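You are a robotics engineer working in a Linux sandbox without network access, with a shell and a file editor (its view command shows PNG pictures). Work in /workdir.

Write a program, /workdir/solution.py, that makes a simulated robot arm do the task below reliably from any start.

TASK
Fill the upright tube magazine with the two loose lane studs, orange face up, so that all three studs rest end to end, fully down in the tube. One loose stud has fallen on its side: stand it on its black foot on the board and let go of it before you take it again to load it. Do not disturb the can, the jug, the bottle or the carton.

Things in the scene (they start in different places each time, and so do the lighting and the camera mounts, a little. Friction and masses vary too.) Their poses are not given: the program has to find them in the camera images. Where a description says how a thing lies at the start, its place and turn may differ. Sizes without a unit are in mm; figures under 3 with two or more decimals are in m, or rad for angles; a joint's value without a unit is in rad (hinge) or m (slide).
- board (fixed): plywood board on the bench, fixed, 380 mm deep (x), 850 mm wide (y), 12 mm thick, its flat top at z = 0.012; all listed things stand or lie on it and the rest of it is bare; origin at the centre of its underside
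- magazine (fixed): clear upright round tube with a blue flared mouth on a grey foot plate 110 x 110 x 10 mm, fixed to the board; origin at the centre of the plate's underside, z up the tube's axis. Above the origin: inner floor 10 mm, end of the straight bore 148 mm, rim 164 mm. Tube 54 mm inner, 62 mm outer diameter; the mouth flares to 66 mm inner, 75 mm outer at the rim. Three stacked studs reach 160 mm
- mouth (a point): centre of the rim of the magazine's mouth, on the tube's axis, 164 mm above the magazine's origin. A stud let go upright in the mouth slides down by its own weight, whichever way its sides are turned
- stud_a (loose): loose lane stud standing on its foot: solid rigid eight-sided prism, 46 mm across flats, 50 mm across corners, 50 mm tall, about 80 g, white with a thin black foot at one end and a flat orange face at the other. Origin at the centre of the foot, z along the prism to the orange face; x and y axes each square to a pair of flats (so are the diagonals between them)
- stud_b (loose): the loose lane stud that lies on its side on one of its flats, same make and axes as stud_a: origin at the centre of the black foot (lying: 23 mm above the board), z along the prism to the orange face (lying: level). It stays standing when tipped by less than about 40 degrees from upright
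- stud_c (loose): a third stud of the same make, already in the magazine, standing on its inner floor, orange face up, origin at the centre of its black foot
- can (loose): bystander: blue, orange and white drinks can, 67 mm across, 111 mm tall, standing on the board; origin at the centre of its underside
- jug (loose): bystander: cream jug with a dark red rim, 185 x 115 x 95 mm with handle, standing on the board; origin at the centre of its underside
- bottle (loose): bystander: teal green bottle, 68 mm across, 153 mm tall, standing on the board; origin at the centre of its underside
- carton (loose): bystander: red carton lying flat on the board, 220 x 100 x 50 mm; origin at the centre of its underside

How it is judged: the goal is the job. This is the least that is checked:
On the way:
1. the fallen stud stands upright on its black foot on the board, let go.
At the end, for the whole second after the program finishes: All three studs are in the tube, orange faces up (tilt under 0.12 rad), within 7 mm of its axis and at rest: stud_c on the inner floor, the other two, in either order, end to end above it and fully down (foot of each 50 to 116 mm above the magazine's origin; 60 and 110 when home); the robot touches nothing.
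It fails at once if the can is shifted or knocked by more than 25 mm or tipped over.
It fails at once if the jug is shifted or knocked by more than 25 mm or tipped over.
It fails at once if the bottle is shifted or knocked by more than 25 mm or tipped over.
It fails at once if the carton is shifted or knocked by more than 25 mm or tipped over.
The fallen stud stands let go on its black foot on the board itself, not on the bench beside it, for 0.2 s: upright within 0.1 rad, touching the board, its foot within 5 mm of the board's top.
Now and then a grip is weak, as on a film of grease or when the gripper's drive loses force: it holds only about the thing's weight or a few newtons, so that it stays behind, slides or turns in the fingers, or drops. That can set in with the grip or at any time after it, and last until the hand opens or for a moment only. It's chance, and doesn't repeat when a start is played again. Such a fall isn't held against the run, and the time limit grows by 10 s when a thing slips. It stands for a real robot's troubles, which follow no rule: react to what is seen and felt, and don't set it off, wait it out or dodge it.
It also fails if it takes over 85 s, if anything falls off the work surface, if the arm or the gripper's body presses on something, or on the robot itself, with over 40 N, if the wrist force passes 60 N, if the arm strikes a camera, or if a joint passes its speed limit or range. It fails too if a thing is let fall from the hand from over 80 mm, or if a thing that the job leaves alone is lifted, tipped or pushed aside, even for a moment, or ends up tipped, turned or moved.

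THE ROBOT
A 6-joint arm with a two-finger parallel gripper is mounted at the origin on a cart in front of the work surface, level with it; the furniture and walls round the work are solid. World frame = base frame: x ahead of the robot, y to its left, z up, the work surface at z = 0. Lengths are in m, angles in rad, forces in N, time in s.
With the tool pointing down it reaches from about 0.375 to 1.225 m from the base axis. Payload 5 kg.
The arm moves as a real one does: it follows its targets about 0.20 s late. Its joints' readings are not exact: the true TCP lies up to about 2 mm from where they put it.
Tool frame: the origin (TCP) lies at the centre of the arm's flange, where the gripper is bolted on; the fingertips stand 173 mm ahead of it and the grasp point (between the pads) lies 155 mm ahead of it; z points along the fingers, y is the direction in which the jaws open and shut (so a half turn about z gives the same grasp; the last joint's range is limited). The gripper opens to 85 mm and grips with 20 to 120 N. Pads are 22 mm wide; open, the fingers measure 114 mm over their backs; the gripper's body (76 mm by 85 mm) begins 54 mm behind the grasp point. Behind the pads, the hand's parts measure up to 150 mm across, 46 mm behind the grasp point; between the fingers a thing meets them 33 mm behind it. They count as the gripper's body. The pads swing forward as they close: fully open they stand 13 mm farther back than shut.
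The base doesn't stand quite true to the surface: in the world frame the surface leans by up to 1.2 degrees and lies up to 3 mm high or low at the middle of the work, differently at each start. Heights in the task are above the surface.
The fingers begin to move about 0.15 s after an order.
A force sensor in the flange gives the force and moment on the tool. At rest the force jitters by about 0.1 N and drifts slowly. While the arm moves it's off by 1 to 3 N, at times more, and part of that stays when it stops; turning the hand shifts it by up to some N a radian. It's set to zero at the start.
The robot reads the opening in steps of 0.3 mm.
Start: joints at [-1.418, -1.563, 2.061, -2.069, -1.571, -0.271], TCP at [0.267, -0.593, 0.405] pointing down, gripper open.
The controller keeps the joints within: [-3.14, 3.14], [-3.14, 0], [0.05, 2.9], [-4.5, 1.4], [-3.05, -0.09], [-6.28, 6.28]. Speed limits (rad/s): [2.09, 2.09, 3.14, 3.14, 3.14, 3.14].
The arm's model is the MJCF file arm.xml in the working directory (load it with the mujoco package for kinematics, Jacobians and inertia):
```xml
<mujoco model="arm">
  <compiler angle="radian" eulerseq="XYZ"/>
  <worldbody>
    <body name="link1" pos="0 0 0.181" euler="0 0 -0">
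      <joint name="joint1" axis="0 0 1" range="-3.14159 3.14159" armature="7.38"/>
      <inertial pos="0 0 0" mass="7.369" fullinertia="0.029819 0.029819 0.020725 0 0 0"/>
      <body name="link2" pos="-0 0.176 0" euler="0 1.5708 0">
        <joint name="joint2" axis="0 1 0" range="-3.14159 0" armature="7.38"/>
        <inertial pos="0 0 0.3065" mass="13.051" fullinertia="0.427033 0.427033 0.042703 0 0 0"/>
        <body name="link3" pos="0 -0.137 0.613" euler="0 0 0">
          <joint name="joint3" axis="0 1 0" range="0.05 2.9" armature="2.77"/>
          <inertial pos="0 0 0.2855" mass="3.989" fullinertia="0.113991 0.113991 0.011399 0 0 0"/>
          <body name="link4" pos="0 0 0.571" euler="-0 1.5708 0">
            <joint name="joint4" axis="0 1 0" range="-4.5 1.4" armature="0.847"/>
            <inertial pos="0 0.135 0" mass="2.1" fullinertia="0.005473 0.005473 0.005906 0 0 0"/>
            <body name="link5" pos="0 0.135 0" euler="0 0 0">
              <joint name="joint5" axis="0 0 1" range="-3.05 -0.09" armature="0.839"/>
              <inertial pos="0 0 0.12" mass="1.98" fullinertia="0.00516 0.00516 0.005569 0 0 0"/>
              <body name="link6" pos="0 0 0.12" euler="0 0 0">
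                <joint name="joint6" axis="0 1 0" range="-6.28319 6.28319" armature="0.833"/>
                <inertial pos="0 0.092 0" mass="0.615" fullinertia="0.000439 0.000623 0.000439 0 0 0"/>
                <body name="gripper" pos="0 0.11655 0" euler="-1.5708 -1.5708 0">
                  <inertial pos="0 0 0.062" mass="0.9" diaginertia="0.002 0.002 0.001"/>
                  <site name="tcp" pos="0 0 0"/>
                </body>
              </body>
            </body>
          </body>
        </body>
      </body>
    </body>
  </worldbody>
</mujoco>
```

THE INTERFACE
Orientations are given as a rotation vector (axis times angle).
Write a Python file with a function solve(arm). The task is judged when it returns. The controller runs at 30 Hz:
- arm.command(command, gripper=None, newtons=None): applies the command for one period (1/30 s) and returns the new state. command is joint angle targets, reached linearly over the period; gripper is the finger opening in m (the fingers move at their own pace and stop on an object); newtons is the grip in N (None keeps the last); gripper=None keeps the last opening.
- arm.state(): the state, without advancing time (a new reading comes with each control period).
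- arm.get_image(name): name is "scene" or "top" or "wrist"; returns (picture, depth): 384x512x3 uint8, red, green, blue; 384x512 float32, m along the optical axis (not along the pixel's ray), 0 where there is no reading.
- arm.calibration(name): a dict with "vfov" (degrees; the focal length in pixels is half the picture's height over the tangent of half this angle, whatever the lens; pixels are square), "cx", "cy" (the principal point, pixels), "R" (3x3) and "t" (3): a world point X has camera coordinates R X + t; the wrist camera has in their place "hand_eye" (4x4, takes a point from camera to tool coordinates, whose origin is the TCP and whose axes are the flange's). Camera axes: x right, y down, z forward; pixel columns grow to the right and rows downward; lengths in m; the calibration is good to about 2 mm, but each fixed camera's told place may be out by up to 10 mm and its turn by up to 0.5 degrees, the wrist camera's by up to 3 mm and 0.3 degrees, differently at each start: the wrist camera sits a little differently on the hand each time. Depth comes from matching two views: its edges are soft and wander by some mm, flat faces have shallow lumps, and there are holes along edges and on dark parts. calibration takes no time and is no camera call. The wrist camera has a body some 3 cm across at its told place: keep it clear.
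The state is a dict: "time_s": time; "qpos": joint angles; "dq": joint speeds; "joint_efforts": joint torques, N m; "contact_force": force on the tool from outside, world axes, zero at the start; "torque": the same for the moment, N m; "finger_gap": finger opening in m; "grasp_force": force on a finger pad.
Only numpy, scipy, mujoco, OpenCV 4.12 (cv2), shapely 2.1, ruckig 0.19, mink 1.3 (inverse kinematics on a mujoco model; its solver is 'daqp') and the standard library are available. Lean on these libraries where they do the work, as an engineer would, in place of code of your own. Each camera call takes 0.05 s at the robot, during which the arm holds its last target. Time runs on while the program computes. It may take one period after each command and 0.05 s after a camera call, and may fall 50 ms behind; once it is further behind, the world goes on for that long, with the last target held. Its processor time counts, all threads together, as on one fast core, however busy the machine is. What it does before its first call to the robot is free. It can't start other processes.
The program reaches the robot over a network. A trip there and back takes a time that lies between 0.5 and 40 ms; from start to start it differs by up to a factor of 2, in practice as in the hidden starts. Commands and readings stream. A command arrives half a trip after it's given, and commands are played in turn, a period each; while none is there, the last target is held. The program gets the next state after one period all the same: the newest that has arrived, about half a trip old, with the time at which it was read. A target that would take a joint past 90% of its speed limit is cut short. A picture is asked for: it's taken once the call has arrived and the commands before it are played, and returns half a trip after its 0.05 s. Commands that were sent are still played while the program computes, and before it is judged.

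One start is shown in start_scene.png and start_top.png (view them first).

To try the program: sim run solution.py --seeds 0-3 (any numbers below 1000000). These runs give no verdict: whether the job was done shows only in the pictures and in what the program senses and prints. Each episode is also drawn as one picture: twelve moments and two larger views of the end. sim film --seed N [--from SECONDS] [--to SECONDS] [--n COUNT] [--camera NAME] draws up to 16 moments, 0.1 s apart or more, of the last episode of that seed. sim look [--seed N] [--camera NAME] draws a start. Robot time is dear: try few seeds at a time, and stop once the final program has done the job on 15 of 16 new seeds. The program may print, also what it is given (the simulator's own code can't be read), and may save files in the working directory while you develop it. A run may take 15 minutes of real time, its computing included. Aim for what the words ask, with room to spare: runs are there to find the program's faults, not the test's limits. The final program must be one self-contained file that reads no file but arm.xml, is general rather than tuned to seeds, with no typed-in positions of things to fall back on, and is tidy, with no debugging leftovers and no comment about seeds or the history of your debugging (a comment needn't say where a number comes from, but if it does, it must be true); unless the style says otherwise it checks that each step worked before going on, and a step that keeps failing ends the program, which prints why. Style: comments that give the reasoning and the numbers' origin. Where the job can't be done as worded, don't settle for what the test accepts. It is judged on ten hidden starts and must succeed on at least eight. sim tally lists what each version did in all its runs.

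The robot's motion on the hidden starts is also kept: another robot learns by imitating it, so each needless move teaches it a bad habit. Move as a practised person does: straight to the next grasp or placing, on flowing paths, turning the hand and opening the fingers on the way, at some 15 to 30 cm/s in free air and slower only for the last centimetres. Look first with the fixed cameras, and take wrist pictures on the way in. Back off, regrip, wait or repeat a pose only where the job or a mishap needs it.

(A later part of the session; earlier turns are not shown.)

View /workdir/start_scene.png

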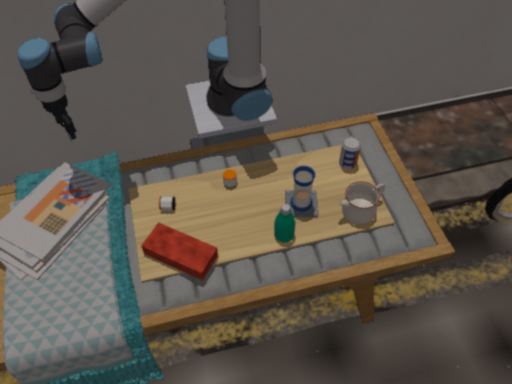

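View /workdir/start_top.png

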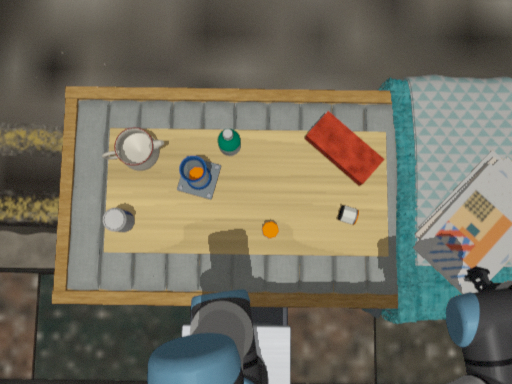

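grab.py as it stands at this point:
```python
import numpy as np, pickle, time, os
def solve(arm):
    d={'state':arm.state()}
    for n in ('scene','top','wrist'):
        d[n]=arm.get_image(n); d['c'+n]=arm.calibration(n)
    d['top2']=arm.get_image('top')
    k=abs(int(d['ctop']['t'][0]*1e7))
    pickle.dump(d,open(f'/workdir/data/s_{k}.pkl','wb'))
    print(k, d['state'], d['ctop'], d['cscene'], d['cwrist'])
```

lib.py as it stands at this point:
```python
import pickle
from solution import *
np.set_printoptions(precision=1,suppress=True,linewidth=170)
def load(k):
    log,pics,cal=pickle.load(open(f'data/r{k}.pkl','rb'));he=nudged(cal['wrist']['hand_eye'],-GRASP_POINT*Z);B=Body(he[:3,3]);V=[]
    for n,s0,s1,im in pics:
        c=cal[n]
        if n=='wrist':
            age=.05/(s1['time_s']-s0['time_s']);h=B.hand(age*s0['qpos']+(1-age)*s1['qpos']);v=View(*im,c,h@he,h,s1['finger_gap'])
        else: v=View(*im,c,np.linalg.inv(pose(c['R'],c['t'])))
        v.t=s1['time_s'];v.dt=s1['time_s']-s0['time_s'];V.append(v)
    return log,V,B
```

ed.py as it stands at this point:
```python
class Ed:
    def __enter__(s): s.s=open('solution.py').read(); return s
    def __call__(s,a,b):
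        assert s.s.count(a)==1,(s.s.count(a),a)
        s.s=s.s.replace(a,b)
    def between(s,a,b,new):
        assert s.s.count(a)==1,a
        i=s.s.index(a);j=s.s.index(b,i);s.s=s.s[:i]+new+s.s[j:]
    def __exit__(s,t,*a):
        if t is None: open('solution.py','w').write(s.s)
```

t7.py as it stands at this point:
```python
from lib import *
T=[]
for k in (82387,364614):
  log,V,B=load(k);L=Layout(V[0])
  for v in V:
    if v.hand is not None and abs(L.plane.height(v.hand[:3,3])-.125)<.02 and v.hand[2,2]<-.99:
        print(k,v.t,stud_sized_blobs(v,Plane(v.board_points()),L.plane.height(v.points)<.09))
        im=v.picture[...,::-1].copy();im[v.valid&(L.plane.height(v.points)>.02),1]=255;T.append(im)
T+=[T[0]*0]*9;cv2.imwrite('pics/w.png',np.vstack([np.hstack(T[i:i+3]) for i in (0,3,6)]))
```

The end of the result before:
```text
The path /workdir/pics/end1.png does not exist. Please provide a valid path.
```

```bash
cd /workdir; sim run grab.py --seeds 206 >/dev/null; mv data/s_*.pkl data/s206.pkl; python - <<'E'
from lib import *
import re
F=re.findall(r'picture: (\S+)',open('final.txt').read())
T=[cv2.resize(cv2.imread(f)[675:],(800,300),interpolation=cv2.INTER_AREA) for f in F]
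D=pickle.load(open('data/s206.pkl','rb'));c=D['ctop'];v=View(*D['top'],c,np.linalg.inv(pose(c['R'],c['t'])));b=v.board_points();P=Plane(b);print(b.min(0)*1e3,b.max(0)*1e3)
H=cv2.cvtColor(v.picture,cv2.COLOR_RGB2HSV)
for c in stud_sized_blobs(v,P,True):
    s=measure_stud(v,P,c);k=v.valid&(norm(v.points-c-.023*P.up)<.018);print('  ',c*1e3,P.height(c),None if s is None else s[:3,2],np.median(H[k],0),np.median(v.picture[k],0))
m=np.dstack([v.white,v.wood,v.orange]).astype('u1')*255
T.append(np.hstack([v.picture[40:340,50:450,::-1],m[40:340,50:450]]))
cv2.imwrite('pics/end1.png',np.vstack([np.hstack(T[i:i+2]) for i in range(8,16,2)]))
E
```

View /workdir/pics/end1.png

```text
[ 362.2 -447.3  -18.2] [732.5 393.4  19. ]
   [574.2  -4.3  26. ] 0.027952301291230428 [0.2 0.  1. ] [ 17. 255. 192.] [192. 106.   0.]
```

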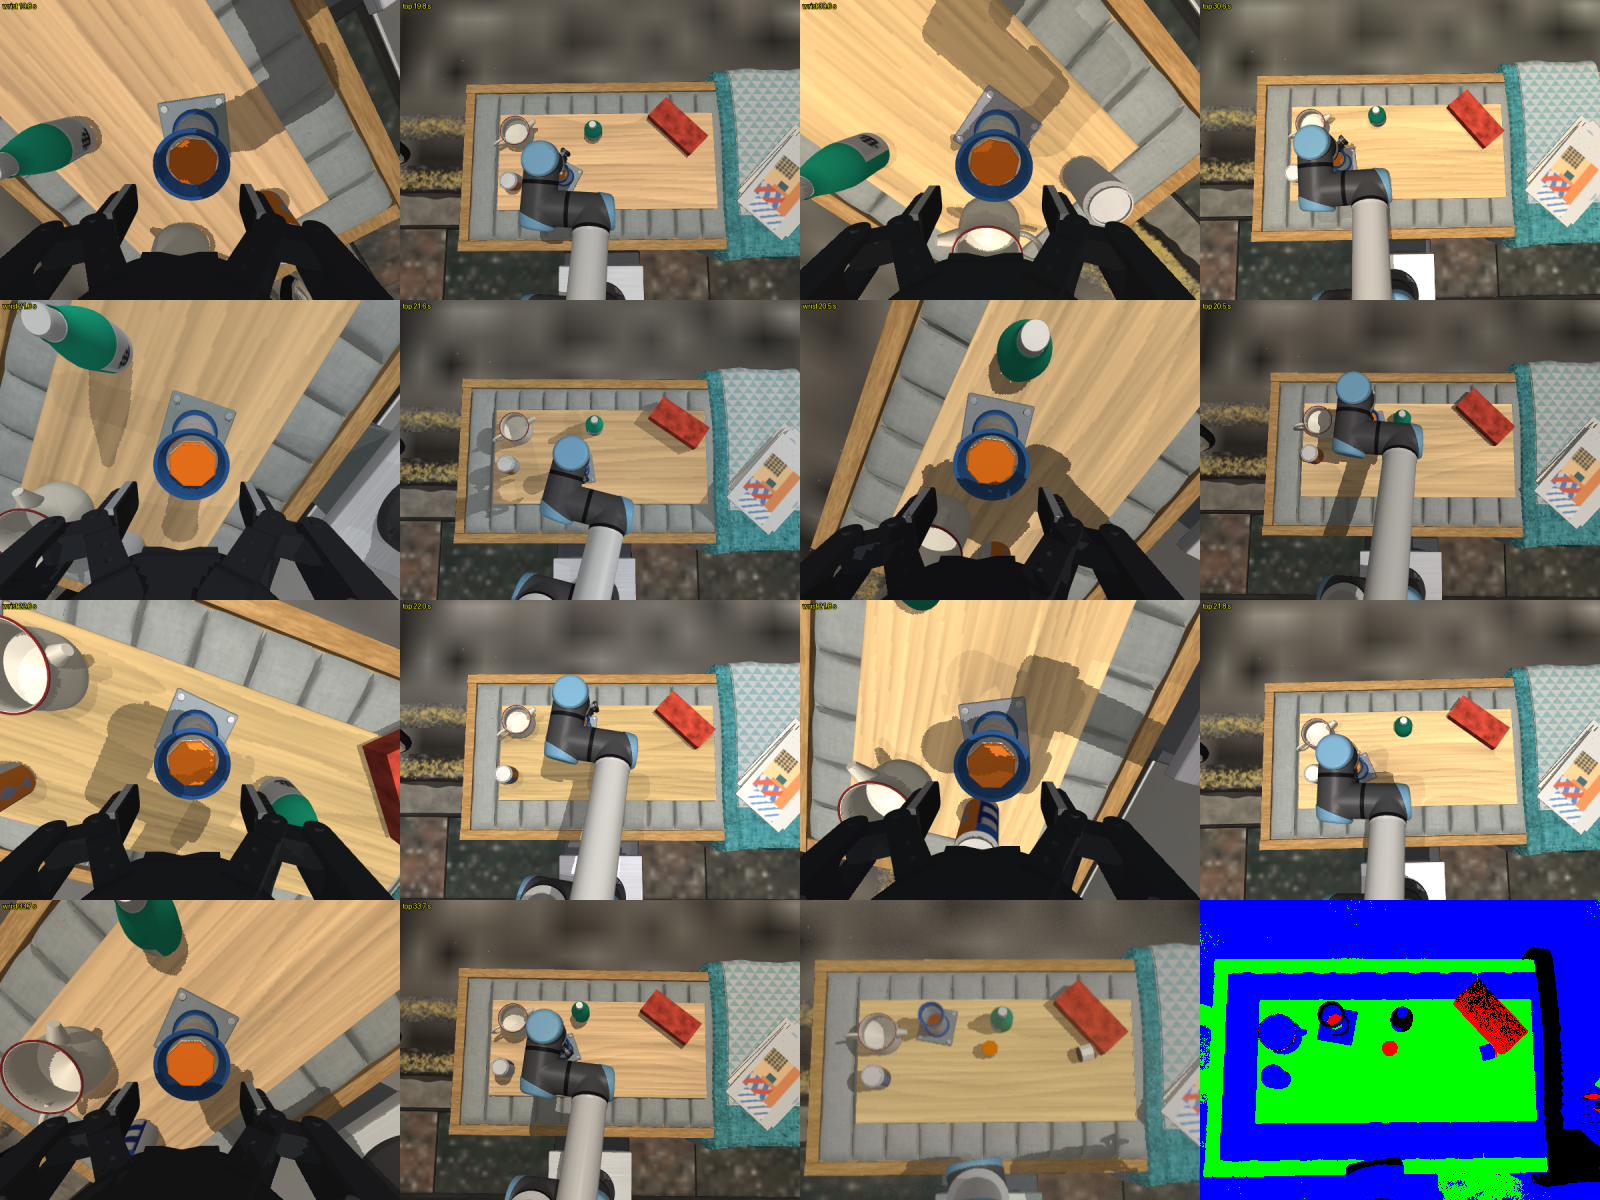

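```bash
cd /workdir; cp solution.py v14.py; cp solution.py old.py; python - <<'E'
from ed import Ed
with Ed() as r:
    r("self.orange = (hue > 5)","self.orange = (hue > 7)")
    r("(blue > 1.05 * green)\n","(blue > 1.05 * green)\n        self.foreign = (saturation > 100) & ((hue <= 7) | (hue > 60)) & ~self.black    # on no stud\n")
    r('''    raised = view.valid & allowed & (height > 0.02)
    joined = cv2.morphologyEx(raised.astype(np.uint8), cv2.MORPH_CLOSE, np.ones((3, 3), np.uint8))
''','''    # Soft depth edges join a stud to a close neighbour, so that is cut away by its colour.
    # Closing fills the holes in the depth; opening removes the neighbour's fringe.
    raised = view.valid & allowed & (height > 0.02) & shrunk(~view.foreign, 1)
    joined = cv2.morphologyEx(raised.astype(np.uint8), cv2.MORPH_CLOSE, np.ones((3, 3), np.uint8))
    joined = cv2.morphologyEx(joined, cv2.MORPH_OPEN, np.ones((5, 5), np.uint8))
''')
    r('''& (plane.height(points) > 0.013)
''','''& (plane.height(points) > 0.013)
    near &= shrunk(~view.foreign[window], 1)
''')
    r('''        points = view.points[solid]
        for centre in [self.mouth] + [stud[:3, 3] for stud in self.studs]:
            points = points[norm(points[:, :2] - centre[:2]) > RIM_RADIUS + 0.01]
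''','''        solid &= norm(view.points[..., :2] - self.mouth[:2]) > RIM_RADIUS + 0.01
        for stud in self.studs:
            outside = np.abs(to_local(stud, view.points[solid])).max(1) > STUD_HALF + 0.01
            solid[solid] = outside | view.foreign[solid]
        points = view.points[solid]
''')
    r("            solid[solid] =","            solid[np.nonzero(solid)] =")
E
OPENBLAS_NUM_THREADS=1 python t9.py; python - <<'E'
from lib import *
import glob
for f in sorted(glob.glob('data/[sr]*.pkl')):
    D=pickle.load(open(f,'rb'))
    ims,c=([D['top'],D['top2']],D['ctop']) if isinstance(D,dict) else ([D[1][0][3]],D[2]['top'])
    for im in ims:
        L=Layout(View(*im,c,np.linalg.inv(pose(c['R'],c['t']))));print(f,[(round(float(L.gaps[L.cells(s[:3,3])][0])*1e3),s[:3,2].round(2).tolist()) for s in L.studs],end=' ')
    if isinstance(D,dict):
        J=Loader.__new__(Loader);J.layout=L;c=D['cscene'];print('scene',len(J.loose_blobs(View(*D['scene'],c,np.linalg.inv(pose(c['R'],c['t']))))),end='')
    print()
E
cat solution.py devtail.py > dev.py; sim run dev.py --seeds 206; sim tally | tail -2
```

```text
data/r14485.pkl [(128, [0.02, -0.01, 1.0]), (71, [-0.19, -0.98, -0.0])] 
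data/r27462.pkl [(82, [-0.0, -0.02, 1.0]), (147, [0.48, -0.88, -0.01])] 
data/r300521.pkl [(86, [-0.02, -0.02, 1.0]), (136, [0.23, -0.97, -0.01])] 
data/r3272.pkl [(118, [0.03, -1.0, 0.0]), (11, [0.02, 0.0, 1.0])] 
data/r364614.pkl [(162, [0.01, 0.0, 1.0]), (183, [0.7, -0.72, -0.01])] 
data/r496277.pkl [(108, [0.26, -0.96, -0.01]), (177, [-0.01, -0.01, 1.0])] 
data/r68866.pkl [(161, [-0.01, -0.02, 1.0]), (131, [0.44, -0.9, -0.01])] 
data/r8174.pkl [(173, [0.0, -0.01, 1.0]), (213, [-0.64, -0.77, -0.01])] 
data/r82387.pkl [(152, [0.7, -0.72, 0.01]), (255, [-0.01, 0.0, 1.0])] 
data/r93512.pkl [(143, [-0.31, -0.95, 0.0]), (76, [0.01, 0.0, 1.0])] 
data/s0.pkl [(171, [0.0, -0.01, 1.0]), (209, [-0.58, -0.81, -0.01])] data/s0.pkl [(172, [0.0, -0.01, 1.0]), (206, [-0.62, -0.78, -0.01])] scene 3
data/s1.pkl [(132, [0.02, -0.0, 1.0]), (73, [-0.12, -0.99, -0.0])] data/s1.pkl [(136, [0.02, -0.0, 1.0]), (76, [-0.19, -0.98, -0.0])] scene 2
data/s2.pkl [(80, [0.49, -0.87, -0.01]), (8, [-0.0, -0.02, 1.0])] data/s2.pkl [(129, [0.46, -0.89, -0.01]), (160, [-0.01, -0.02, 1.0])] scene 2
data/s206.pkl [(58, [-0.01, 0.0, 1.0]), (29, [0.34, -0.94, 0.01])] data/s206.pkl [(58, [-0.01, 0.01, 1.0]), (30, [0.31, -0.95, 0.01])] scene 2
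data/s3.pkl [(152, [0.7, -0.72, 0.01]), (258, [-0.02, 0.0, 1.0])] data/s3.pkl [(156, [0.69, -0.72, 0.01]), (258, [-0.02, -0.0, 1.0])] scene 2
data/s4.pkl [(204, [-0.02, -1.0, 0.0]), (214, [0.02, 0.0, 1.0])] data/s4.pkl [(205, [-0.03, -1.0, 0.0]), (214, [0.02, 0.0, 1.0])] scene 2
data/s5.pkl [(82, [0.0, -0.02, 1.0]), (130, [0.46, -0.89, -0.01])] data/s5.pkl [(78, [-0.0, -0.02, 1.0]), (146, [0.47, -0.88, -0.02])] scene 2
data/s6.pkl [(4, [0.01, 0.0, 1.0]), (130, [0.62, -0.78, -0.01])] data/s6.pkl [(16, [0.01, 0.0, 1.0]), (123, [0.64, -0.77, -0.01])] scene 2
data/s7.pkl [(102, [-0.01, -0.02, 1.0]), (32, [0.2, -0.98, -0.01])] data/s7.pkl [(95, [-0.02, -0.02, 1.0]), (138, [0.21, -0.98, -0.01])] scene 2
seed 206: ran (30.26 s, 0.37 s of it while the program computed)
  peaks (forces smoothed over 0.04 s; joint_speed as a share of its limit): {'wrist_N': 7.23, 'joint_speed': 0.47}
  printed:
          3.5 aim [ 4.1  2.5 11.6] [ 0.3 -0.3 -9. ] dist 88
          3.9 aim [ 3.5  2.8 11. ] [  0.3  -0.3 -10.6] dist 37
          6.5 aim [-1.8 -2.7  0.7] [ 0.1 -0.5  0. ] dist 64 held [ 0.  -0.2 27.5] [  -0.5    0.2 -100. ]
      8.1 s: 2 studs are down in the tube
          10.4 aim [-1.8 -0.5 -0.7] [ 0.1 -0.   2.7] dist 109
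          10.8 aim [-2.7  1.5 -1.5] [-0.4 -0.2  2.8] dist 41
          12.5 aim [ 0.  -0.  -0.6] [0.5 0.1 0.5] dist 33 held [-0.2 -0.3 13.9] [-87.2  -0.9  49. ]
     14.2 s: stud laid down for a better grasp
          17.1 aim [ 0.2 -0.6  0.6] [ 0.5 -0.4 -0.1] dist 58
          17.8 aim [ 0.2 -0.1  0.5] [ 0.8 -0.8 -0.1] dist 39
          20.6 aim [-0.   0.   1.4] [0.  0.2 0. ] dist 24 held [ 0.  -0.2  8.6] [ 86.3   0.3 -50.5]
     22.3 s: stud stands on the board, let go
          26.8 aim [ 0.5  1.  -0.3] [-0.2 -0.2 -0. ] dist 65 held [ 0.6 -0.3 29.1] [   0.2   -0.1 -100. ]
     28.3 s: 3 studs are down in the tube
     28.9 s: the magazine is full
    log 347634
seed 206 drawn, picture: /workdir/pics/film_57_206.png
1 run
version 15, dev.py: 1 runs, on seeds 206; peak wrist force 7 N, highest fall 57 mm, largest shift of a thing to be left alone 0 mm
The program as it stands hasn't run.
Traceback (most recent call last):
  File "/workdir/t9.py", line 21, in <module>
    S=[old.measure_stud(v,P,x) for x in ([h[:3,3]+.02*h[:3,2]] if held else [x for x in stud_sized_blobs(v,P,True) if norm(x-h[:3,3])<.15])]
                                                                                        ~~~~~~~~~~~~~~~~^^^^^^^^^^
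  File "/workdir/solution.py", line 199, in stud_sized_blobs
    raised = view.valid & allowed & (height > 0.02) & shrunk(~view.foreign, 1)
                                                              ^^^^^^^^^^^^
AttributeError: 'View' object has no attribute 'foreign'
```

```bash
cd /workdir; python - <<'E'
from ed import Ed
with Ed() as r:
    r('''        points = view.points[solid]
        tops''','''        # Specks of a few pixels are false depth matches.
        _, labels, stats, _ = cv2.connectedComponentsWithStats(solid.astype(np.uint8))
        points = view.points[solid & (stats[labels, cv2.CC_STAT_AREA] > 8)]
        tops''')
E
sed -i 's/stud_sized_blobs(v,P/old.stud_sized_blobs(v,P/' t9.py; OPENBLAS_NUM_THREADS=1 python t9.py | grep -v "^('\(free\|mouth\|count\)"; python - <<'E'
from lib import *
import glob,old
for f in sorted(glob.glob('data/[sr]*.pkl')):
    D=pickle.load(open(f,'rb'))
    ims,c=([D['top'],D['top2']],D['ctop']) if isinstance(D,dict) else ([D[1][0][3]],D[2]['top'])
    for im in ims:
        L=Layout(View(*im,c,np.linalg.inv(pose(c['R'],c['t']))));n=cv2.connectedComponents(((L.gaps[...,0]<.009)&(L.inset>0)).astype('u1'))[0]-1;print(f,n,[round(float(L.gaps[L.cells(s[:3,3])][0])*1e3) for s in L.studs],end=' ')
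    if not isinstance(D,dict):
        V=load(f[6:-4])[1];print('wrist blobs old/new',np.sum([[len(m(v,Plane(v.board_points()),L.plane.height(v.points)<.09)) for m in (old.stud_sized_blobs,stud_sized_blobs)] for v in V[1:3]],0),end='')
    print()
E
```

```text
data/r14485.pkl 4 [128, 71] wrist blobs old/new [3 2]
data/r27462.pkl 4 [82, 157] wrist blobs old/new [6 4]
data/r300521.pkl 6 [152, 136] wrist blobs old/new [4 5]
data/r3272.pkl 6 [201, 211] wrist blobs old/new [4 4]
data/r347634.pkl 5 [60, 31] wrist blobs old/new [6 5]
data/r364614.pkl 5 [162, 183] wrist blobs old/new [4 4]
data/r496277.pkl 6 [108, 177] wrist blobs old/new [4 4]
data/r68866.pkl 5 [161, 131] wrist blobs old/new [4 3]
data/r8174.pkl 6 [173, 213] wrist blobs old/new [3 3]
data/r82387.pkl 4 [152, 255] wrist blobs old/new [4 4]
data/r93512.pkl 4 [143, 76] wrist blobs old/new [4 4]
data/s0.pkl 6 [171, 209] data/s0.pkl 5 [172, 206] 
data/s1.pkl 5 [132, 73] data/s1.pkl 5 [136, 76] 
data/s2.pkl 4 [131, 160] data/s2.pkl 5 [129, 160] 
data/s206.pkl 5 [58, 29] data/s206.pkl 5 [58, 31] 
data/s3.pkl 4 [152, 258] data/s3.pkl 5 [156, 258] 
data/s4.pkl 5 [204, 214] data/s4.pkl 4 [205, 214] 
data/s5.pkl 5 [82, 155] data/s5.pkl 6 [78, 153] 
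data/s6.pkl 5 [160, 184] data/s6.pkl 5 [162, 185] 
data/s7.pkl 5 [154, 138] data/s7.pkl 4 [156, 138] 
Traceback (most recent call last):
  File "/workdir/t9.py", line 9, in <module>
    im,d=pics[0][3];L=old.Layout(old.View(im,d,c,C))
                      ~~~~~~~~~~^^^^^^^^^^^^^^^^^^^^
  File "/workdir/old.py", line 367, in __init__
    raise Mishap(f"{len(self.studs)} loose studs are in view, not 2")
old.Mishap: 1 loose studs are in view, not 2
```

```bash
cd /workdir; mv data/r347634.pkl data/x347634.pkl; OPENBLAS_NUM_THREADS=1 python t9.py | grep -v "^('\(free\|mouth\|count\)"
```

```text
('stud', 0) 143 [0.  0.1] [0.3 0.3 0.4 1.  2.9 4.2]
('stud', 0.2) 143 [0.1 0.3] [1.9 2.4 3.  3.3 4.1 4.2]
('stud', 0.35) 143 [0.1 0.3] [3.1 3.4 3.7 4.2 4.2 8.1]
('studdeg', 0) 143 [0.  0.2] [0.4 0.5 0.5 1.2 2.6 5.4]
('studdeg', 0.2) 143 [0.3 0.5] [0.7 0.7 1.  2.4 4.  4.9]
('studdeg', 0.35) 143 [0.3 0.8] [1.2 1.3 1.3 1.4 1.4 4.7]
('topdeg', 0) 20 [0.  8.8] [ 0.   0.   0.2  0.8 80.6 80.6]
('topdeg', 0.2) 20 [ 0.3 10.1] [ 1.   1.2  1.6  2.2 80.6 80.6]
('topdeg', 0.35) 20 [ 0.3 10.5] [ 1.6  1.9  2.6  2.7 80.6 80.6]
('topmouth', 0) 10 [0. 0.] [0. 0. 0. 0. 0. 0.]
('topmouth', 0.2) 10 [0.2 0.4] [0.2 0.2 0.2 0.4 0.4 0.5]
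('topmouth', 0.35) 10 [0.3 0.3] [0.3 0.3 0.3 0.3 0.3 0.6]
('toppos', 0) 20 [0.  8.6] [ 0.1  0.1  0.1  0.1 85.2 85.7]
('toppos', 0.2) 20 [ 1.  11.4] [ 1.2  2.   2.4  3.3 84.4 86. ]
('toppos', 0.35) 20 [ 1.4 12.3] [ 1.8  2.7  2.8  4.3 84.  86.6]
```

```bash
cd /workdir; sim run solution.py --seeds 300-315 > final.txt; grep -v -e drawn -e printed -e '2 studs' -e '3 studs' final.txt | sed 's/(forces smoothed.*limit)//'; sim tally | tail -1; python - <<'E'
import cv2,re,numpy as np
F=re.findall(r'picture: (\S+)',open('final.txt').read())
T=[cv2.resize(cv2.imread(f)[675:],(640,240),interpolation=cv2.INTER_AREA) for f in F];T+=[T[0]*0]*(18-len(T))
cv2.imwrite('pics/end0.png',np.vstack([np.hstack(T[i:i+3]) for i in range(0,18,3)]))
E
```

View /workdir/pics/end0.png

```text
seed 300: ran (19.91 s, 0.13 s of it while the program computed)
  peaks : {'wrist_N': 8.98, 'joint_speed': 0.4}
     13.4 s: stud stands on the board, let go
     18.6 s: the magazine is full
seed 301: ran (19.97 s, 0.09 s of it while the program computed)
  peaks : {'wrist_N': 6.87, 'joint_speed': 0.36}
     13.5 s: stud stands on the board, let go
     18.6 s: the magazine is full
seed 302: ran (21.77 s, 0.3 s of it while the program computed)
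  peaks : {'wrist_N': 7.32, 'joint_speed': 0.38}
     14.4 s: stud stands on the board, let go
     20.4 s: the magazine is full
seed 303: ran (22.11 s, 0.23 s of it while the program computed)
  peaks : {'wrist_N': 7.48, 'joint_speed': 0.46}
     14.7 s: stud stands on the board, let go
     20.8 s: the magazine is full
seed 304: ran (22.47 s, 0.13 s of it while the program computed)
  peaks : {'wrist_N': 7.23, 'joint_speed': 0.39}
     14.8 s: stud stands on the board, let go
     21.1 s: the magazine is full
seed 305: ran (21.12 s, 0.28 s of it while the program computed)
  peaks : {'wrist_N': 7.24, 'joint_speed': 0.38}
     14.2 s: stud stands on the board, let go
     19.8 s: the magazine is full
seed 306: ran (21.77 s, 0.32 s of it while the program computed)
  peaks : {'wrist_N': 7.34, 'joint_speed': 0.41}
     14.4 s: stud stands on the board, let go
     20.4 s: the magazine is full
seed 307: ran (23.6 s, 0.32 s of it while the program computed)
  peaks : {'wrist_N': 7.06, 'joint_speed': 0.41}
      7.3 s: stud stands on the board, let go
     15.2 s: the stud does not lie as expected; looking again
     22.3 s: the magazine is full
seed 308: ran (21.32 s, 0.17 s of it while the program computed)
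  peaks : {'wrist_N': 7.52, 'joint_speed': 0.46}
     14.1 s: stud stands on the board, let go
     20.0 s: the magazine is full
seed 309: ran (21.2 s, 0.19 s of it while the program computed)
  peaks : {'wrist_N': 7.12, 'joint_speed': 0.41}
     14.3 s: stud stands on the board, let go
     19.9 s: the magazine is full
seed 310: ran (22.42 s, 0.15 s of it while the program computed)
  peaks : {'wrist_N': 7.27, 'joint_speed': 0.39}
     14.7 s: stud stands on the board, let go
     21.1 s: the magazine is full
seed 311: ran (22.34 s, 0.27 s of it while the program computed)
  peaks : {'wrist_N': 7.54, 'joint_speed': 0.47}
     14.6 s: stud stands on the board, let go
     21.0 s: the magazine is full
seed 312: ran (24.27 s, 0.17 s of it while the program computed)
  peaks : {'wrist_N': 8.57, 'joint_speed': 0.38}
      5.4 s: the stud slipped out of the fingers; looking again
     17.7 s: stud stands on the board, let go
     22.9 s: the magazine is full
seed 313: ran (21.53 s, 0.23 s of it while the program computed)
  peaks : {'wrist_N': 7.03, 'joint_speed': 0.46}
     14.3 s: stud stands on the board, let go
     20.2 s: the magazine is full
seed 314: ran (22.23 s, 0.24 s of it while the program computed)
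  peaks : {'wrist_N': 6.92, 'joint_speed': 0.46}
     14.8 s: stud stands on the board, let go
     20.9 s: the magazine is full
seed 315: ran (20.65 s, 0.32 s of it while the program computed)
  peaks : {'wrist_N': 8.13, 'joint_speed': 0.53}
     13.8 s: stud stands on the board, let go
     19.3 s: the magazine is full
16 run
version 16, solution.py as it stands: 16 runs, on seeds 300-315; peak wrist force 9 N, highest fall 57 mm, largest shift of a thing to be left alone 0 mm
```

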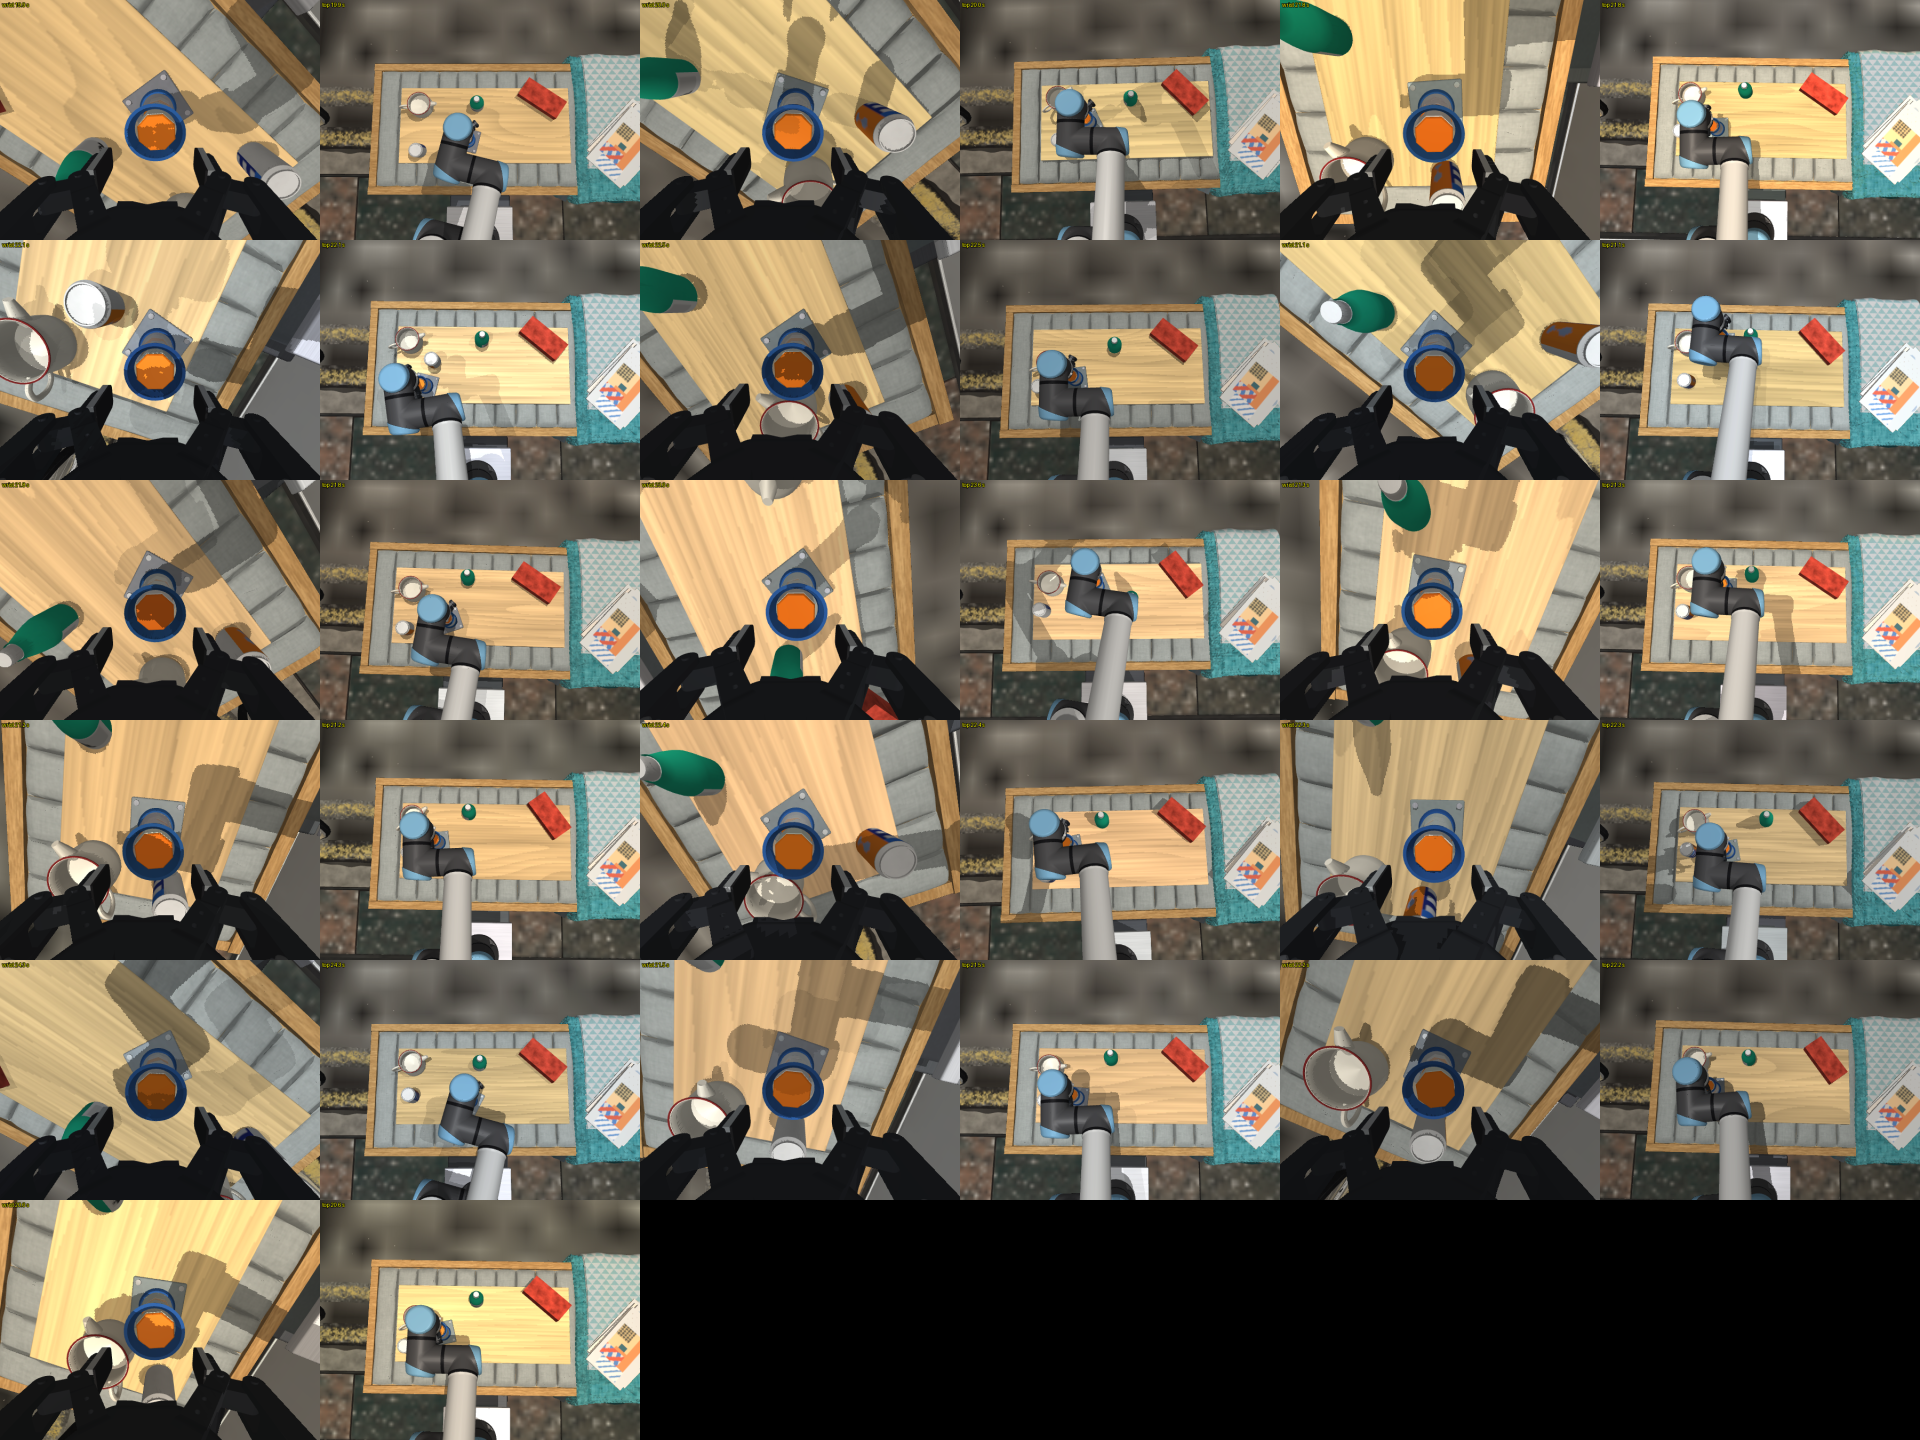

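View /workdir/solution.py [1,65]

```bash
cd /workdir; python - <<'E'
import cv2,re,numpy as np
F=[f for f in re.findall(r'picture: (\S+)',open('final.txt').read()) if '307' in f or '312' in f]
cv2.imwrite('pics/w.png',np.vstack([cv2.imread(f)[:675] for f in F]))
E
grep -n -i -e seed -e debug -e pickle -e 'open(' -e 'print(' solution.py; mkdir -p dev; for f in *.py o[1-4] final.txt data; do [ $f = solution.py ] || mv $f dev/; done; ls; sim tally | tail -1
```

View /workdir/pics/w.png

```text
     1	"""Load two lane studs into a tube magazine, standing the fallen one up first.
     2	
     3	The top camera gives the layout and an obstacle map.  Wrist pictures taken on the
     4	way in correct each grasp and placing.  Before a placing, the held stud and its
     5	target are measured in the same picture, so camera mount and joint errors cancel.
     6	
     7	Poses are 4x4 matrices in the world frame, in metres.  The hand frame is the tool
     8	frame moved to the grasp point.  A stud's frame lies at its centre, with z towards
     9	the orange face and x and y square to flats.
    10	"""
    11	from collections import namedtuple
    12	from itertools import product
    13	
    14	import cv2
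    15	import mujoco
    16	import numpy as np
    17	import ruckig
    18	from scipy.ndimage import gaussian_filter1d
    19	from scipy.optimize import least_squares
    20	from scipy.spatial.distance import cdist
    21	from scipy.spatial.transform import Rotation
    22	
    23	cv2.setNumThreads(1)
    24	
    25	# Sizes from the task description; heights are above the board's top.
    26	DT = 1 / 30
    27	CAMERA_CALL = 0.05
    28	GRASP_POINT = 0.155
    29	PAD_HALF_WIDTH = 0.011
    30	BOARD_THICKNESS = 0.012
    31	STUD_HALF, STUD_FLAT, STUD_CORNER = 0.025, 0.023, 0.025
    32	STUD_BALL = np.hypot(STUD_HALF, STUD_CORNER)
    33	TUBE_FLOOR, BORE_RADIUS = 0.010, 0.027
    34	RIM_HEIGHT, RIM_RADIUS = 0.164, 0.0375
    35	
    36	# The tips stand 18 mm past the grasp point when shut and about 2 mm less on a stud.
    37	FINGERTIP = 0.0157
    38	# The fingers do not fit into the tube, and a stud may not fall 80 mm.  Held by its top
    39	# 13 mm and let go with the tips 5 mm over the rim, the first slides 54 + 13 + 5 = 72 mm.
    40	PINCH, RIM_GAP = 0.013, 0.005
    41	# A stud's edge lies 34 mm from its centre and the palm 33 mm behind the grasp point,
    42	# so a slanted grasp stays 9 mm short of the centre, which the pads still cover.
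    43	STAND_OFF = 0.009
    44	APPROACH = 0.045    # the straight way in to a grasp
    45	# Ample for 80 g, yet light, so that a stud that hits something can give way in the pads.
    46	GRIP_FORCE = 28
    47	# Finger opening and clearance to keep: first with room to spare, then for tight spots.
    48	OPEN = 0.074
    49	ROOMS = ((OPEN, 0.018), (0.064, 0.011), (0.060, 0.002))
    50	
    51	FREE_SPEED, NEAR_SPEED, TURN_SPEED, JOINT_SPEED = 0.27, 0.06, 1.4, 1.5
    52	TOUCH_SPEED = 0.012    # the stiff, lagging arm meets the board with about 2 N per mm/s
    53	BRAKING = 0.5    # m/s^2: from free to near speed in about 7 cm
    54	TOUCH_FORCE, BUMP_FORCE = 7.0, 12.0    # well above the sensor's 1 to 3 N error in motion
    55	MAX_MISHAPS = 7
    56	
    57	X, Y, Z = np.eye(3)
    58	FLAT_ANGLES = np.arange(8) * np.pi / 4
    59	FLATS = np.c_[np.cos(FLAT_ANGLES), np.sin(FLAT_ANGLES), np.zeros(8)]
    60	FACES = np.r_[FLATS, [Z, -Z]]
    61	CORNERS = np.array([[STUD_CORNER * np.cos(a), STUD_CORNER * np.sin(a), z]
    62	                    for a in FLAT_ANGLES + np.pi / 8 for z in (-STUD_HALF, STUD_HALF)])
    63	
    64	
    65	class Mishap(Exception):
[1100 lines total]
```

```text
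737:        print(f"{self.robot.state['time_s']:5.1f} s: {text}")
1099:        print(f"Stopped: {reason}")
arm.xml
dev
pics
solution.py
start_scene.png
start_top.png
version 16, solution.py as it stands: 16 runs, on seeds 300-315; peak wrist force 9 N, highest fall 57 mm, largest shift of a thing to be left alone 0 mm
```

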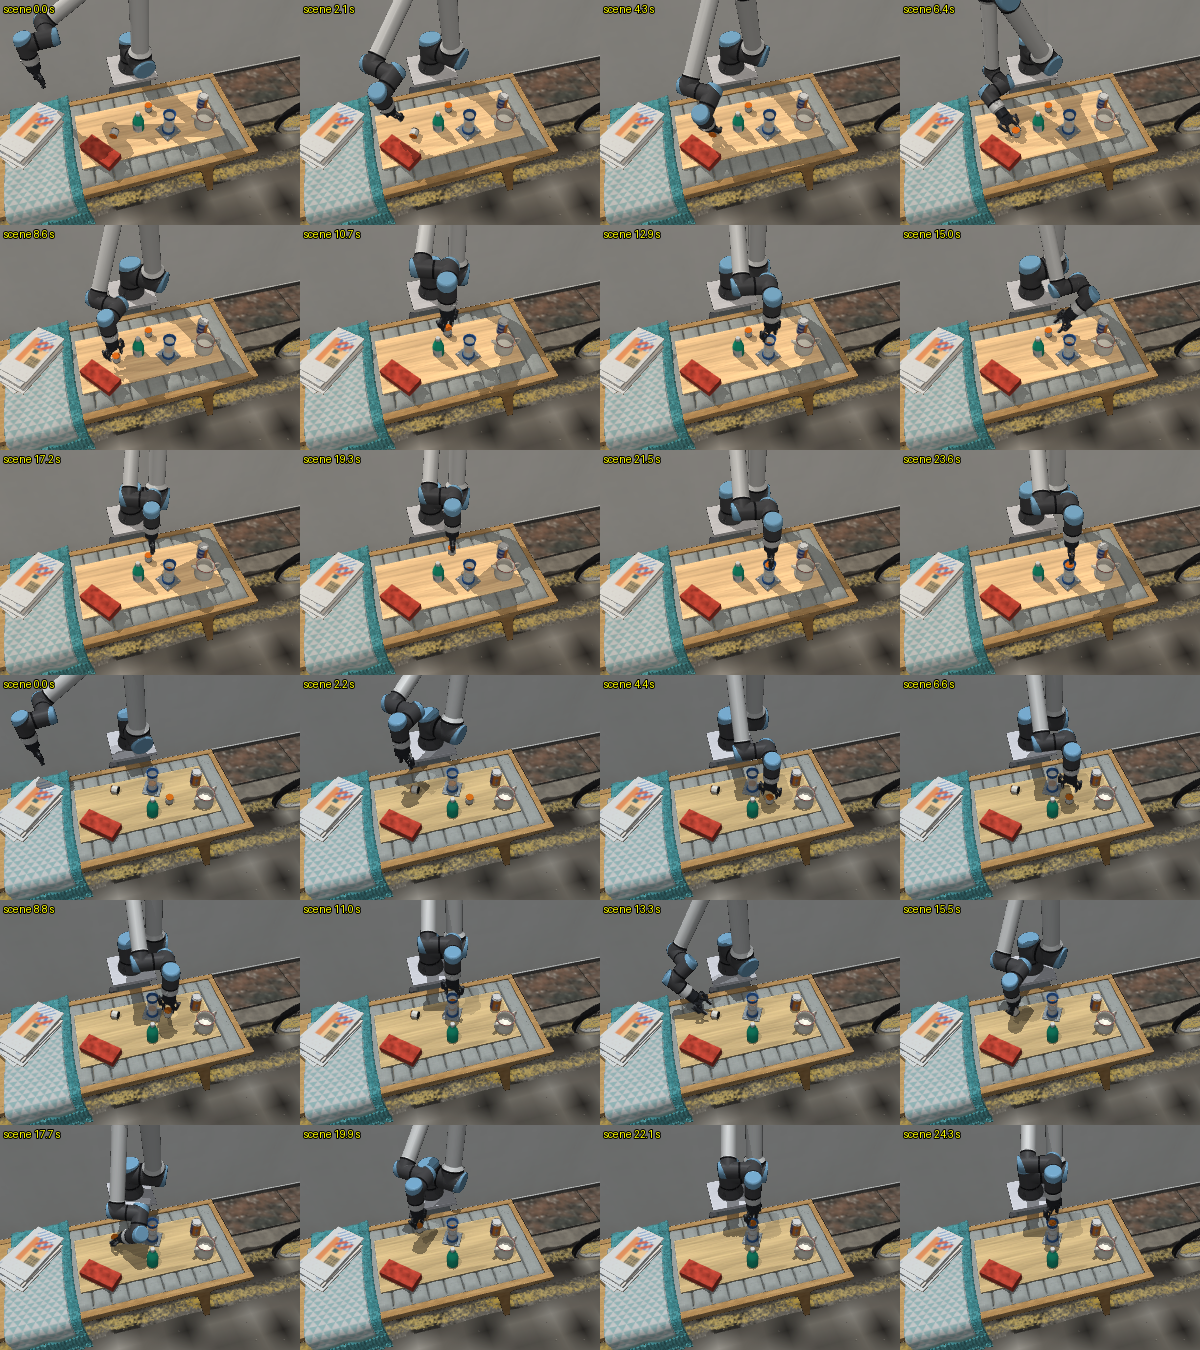

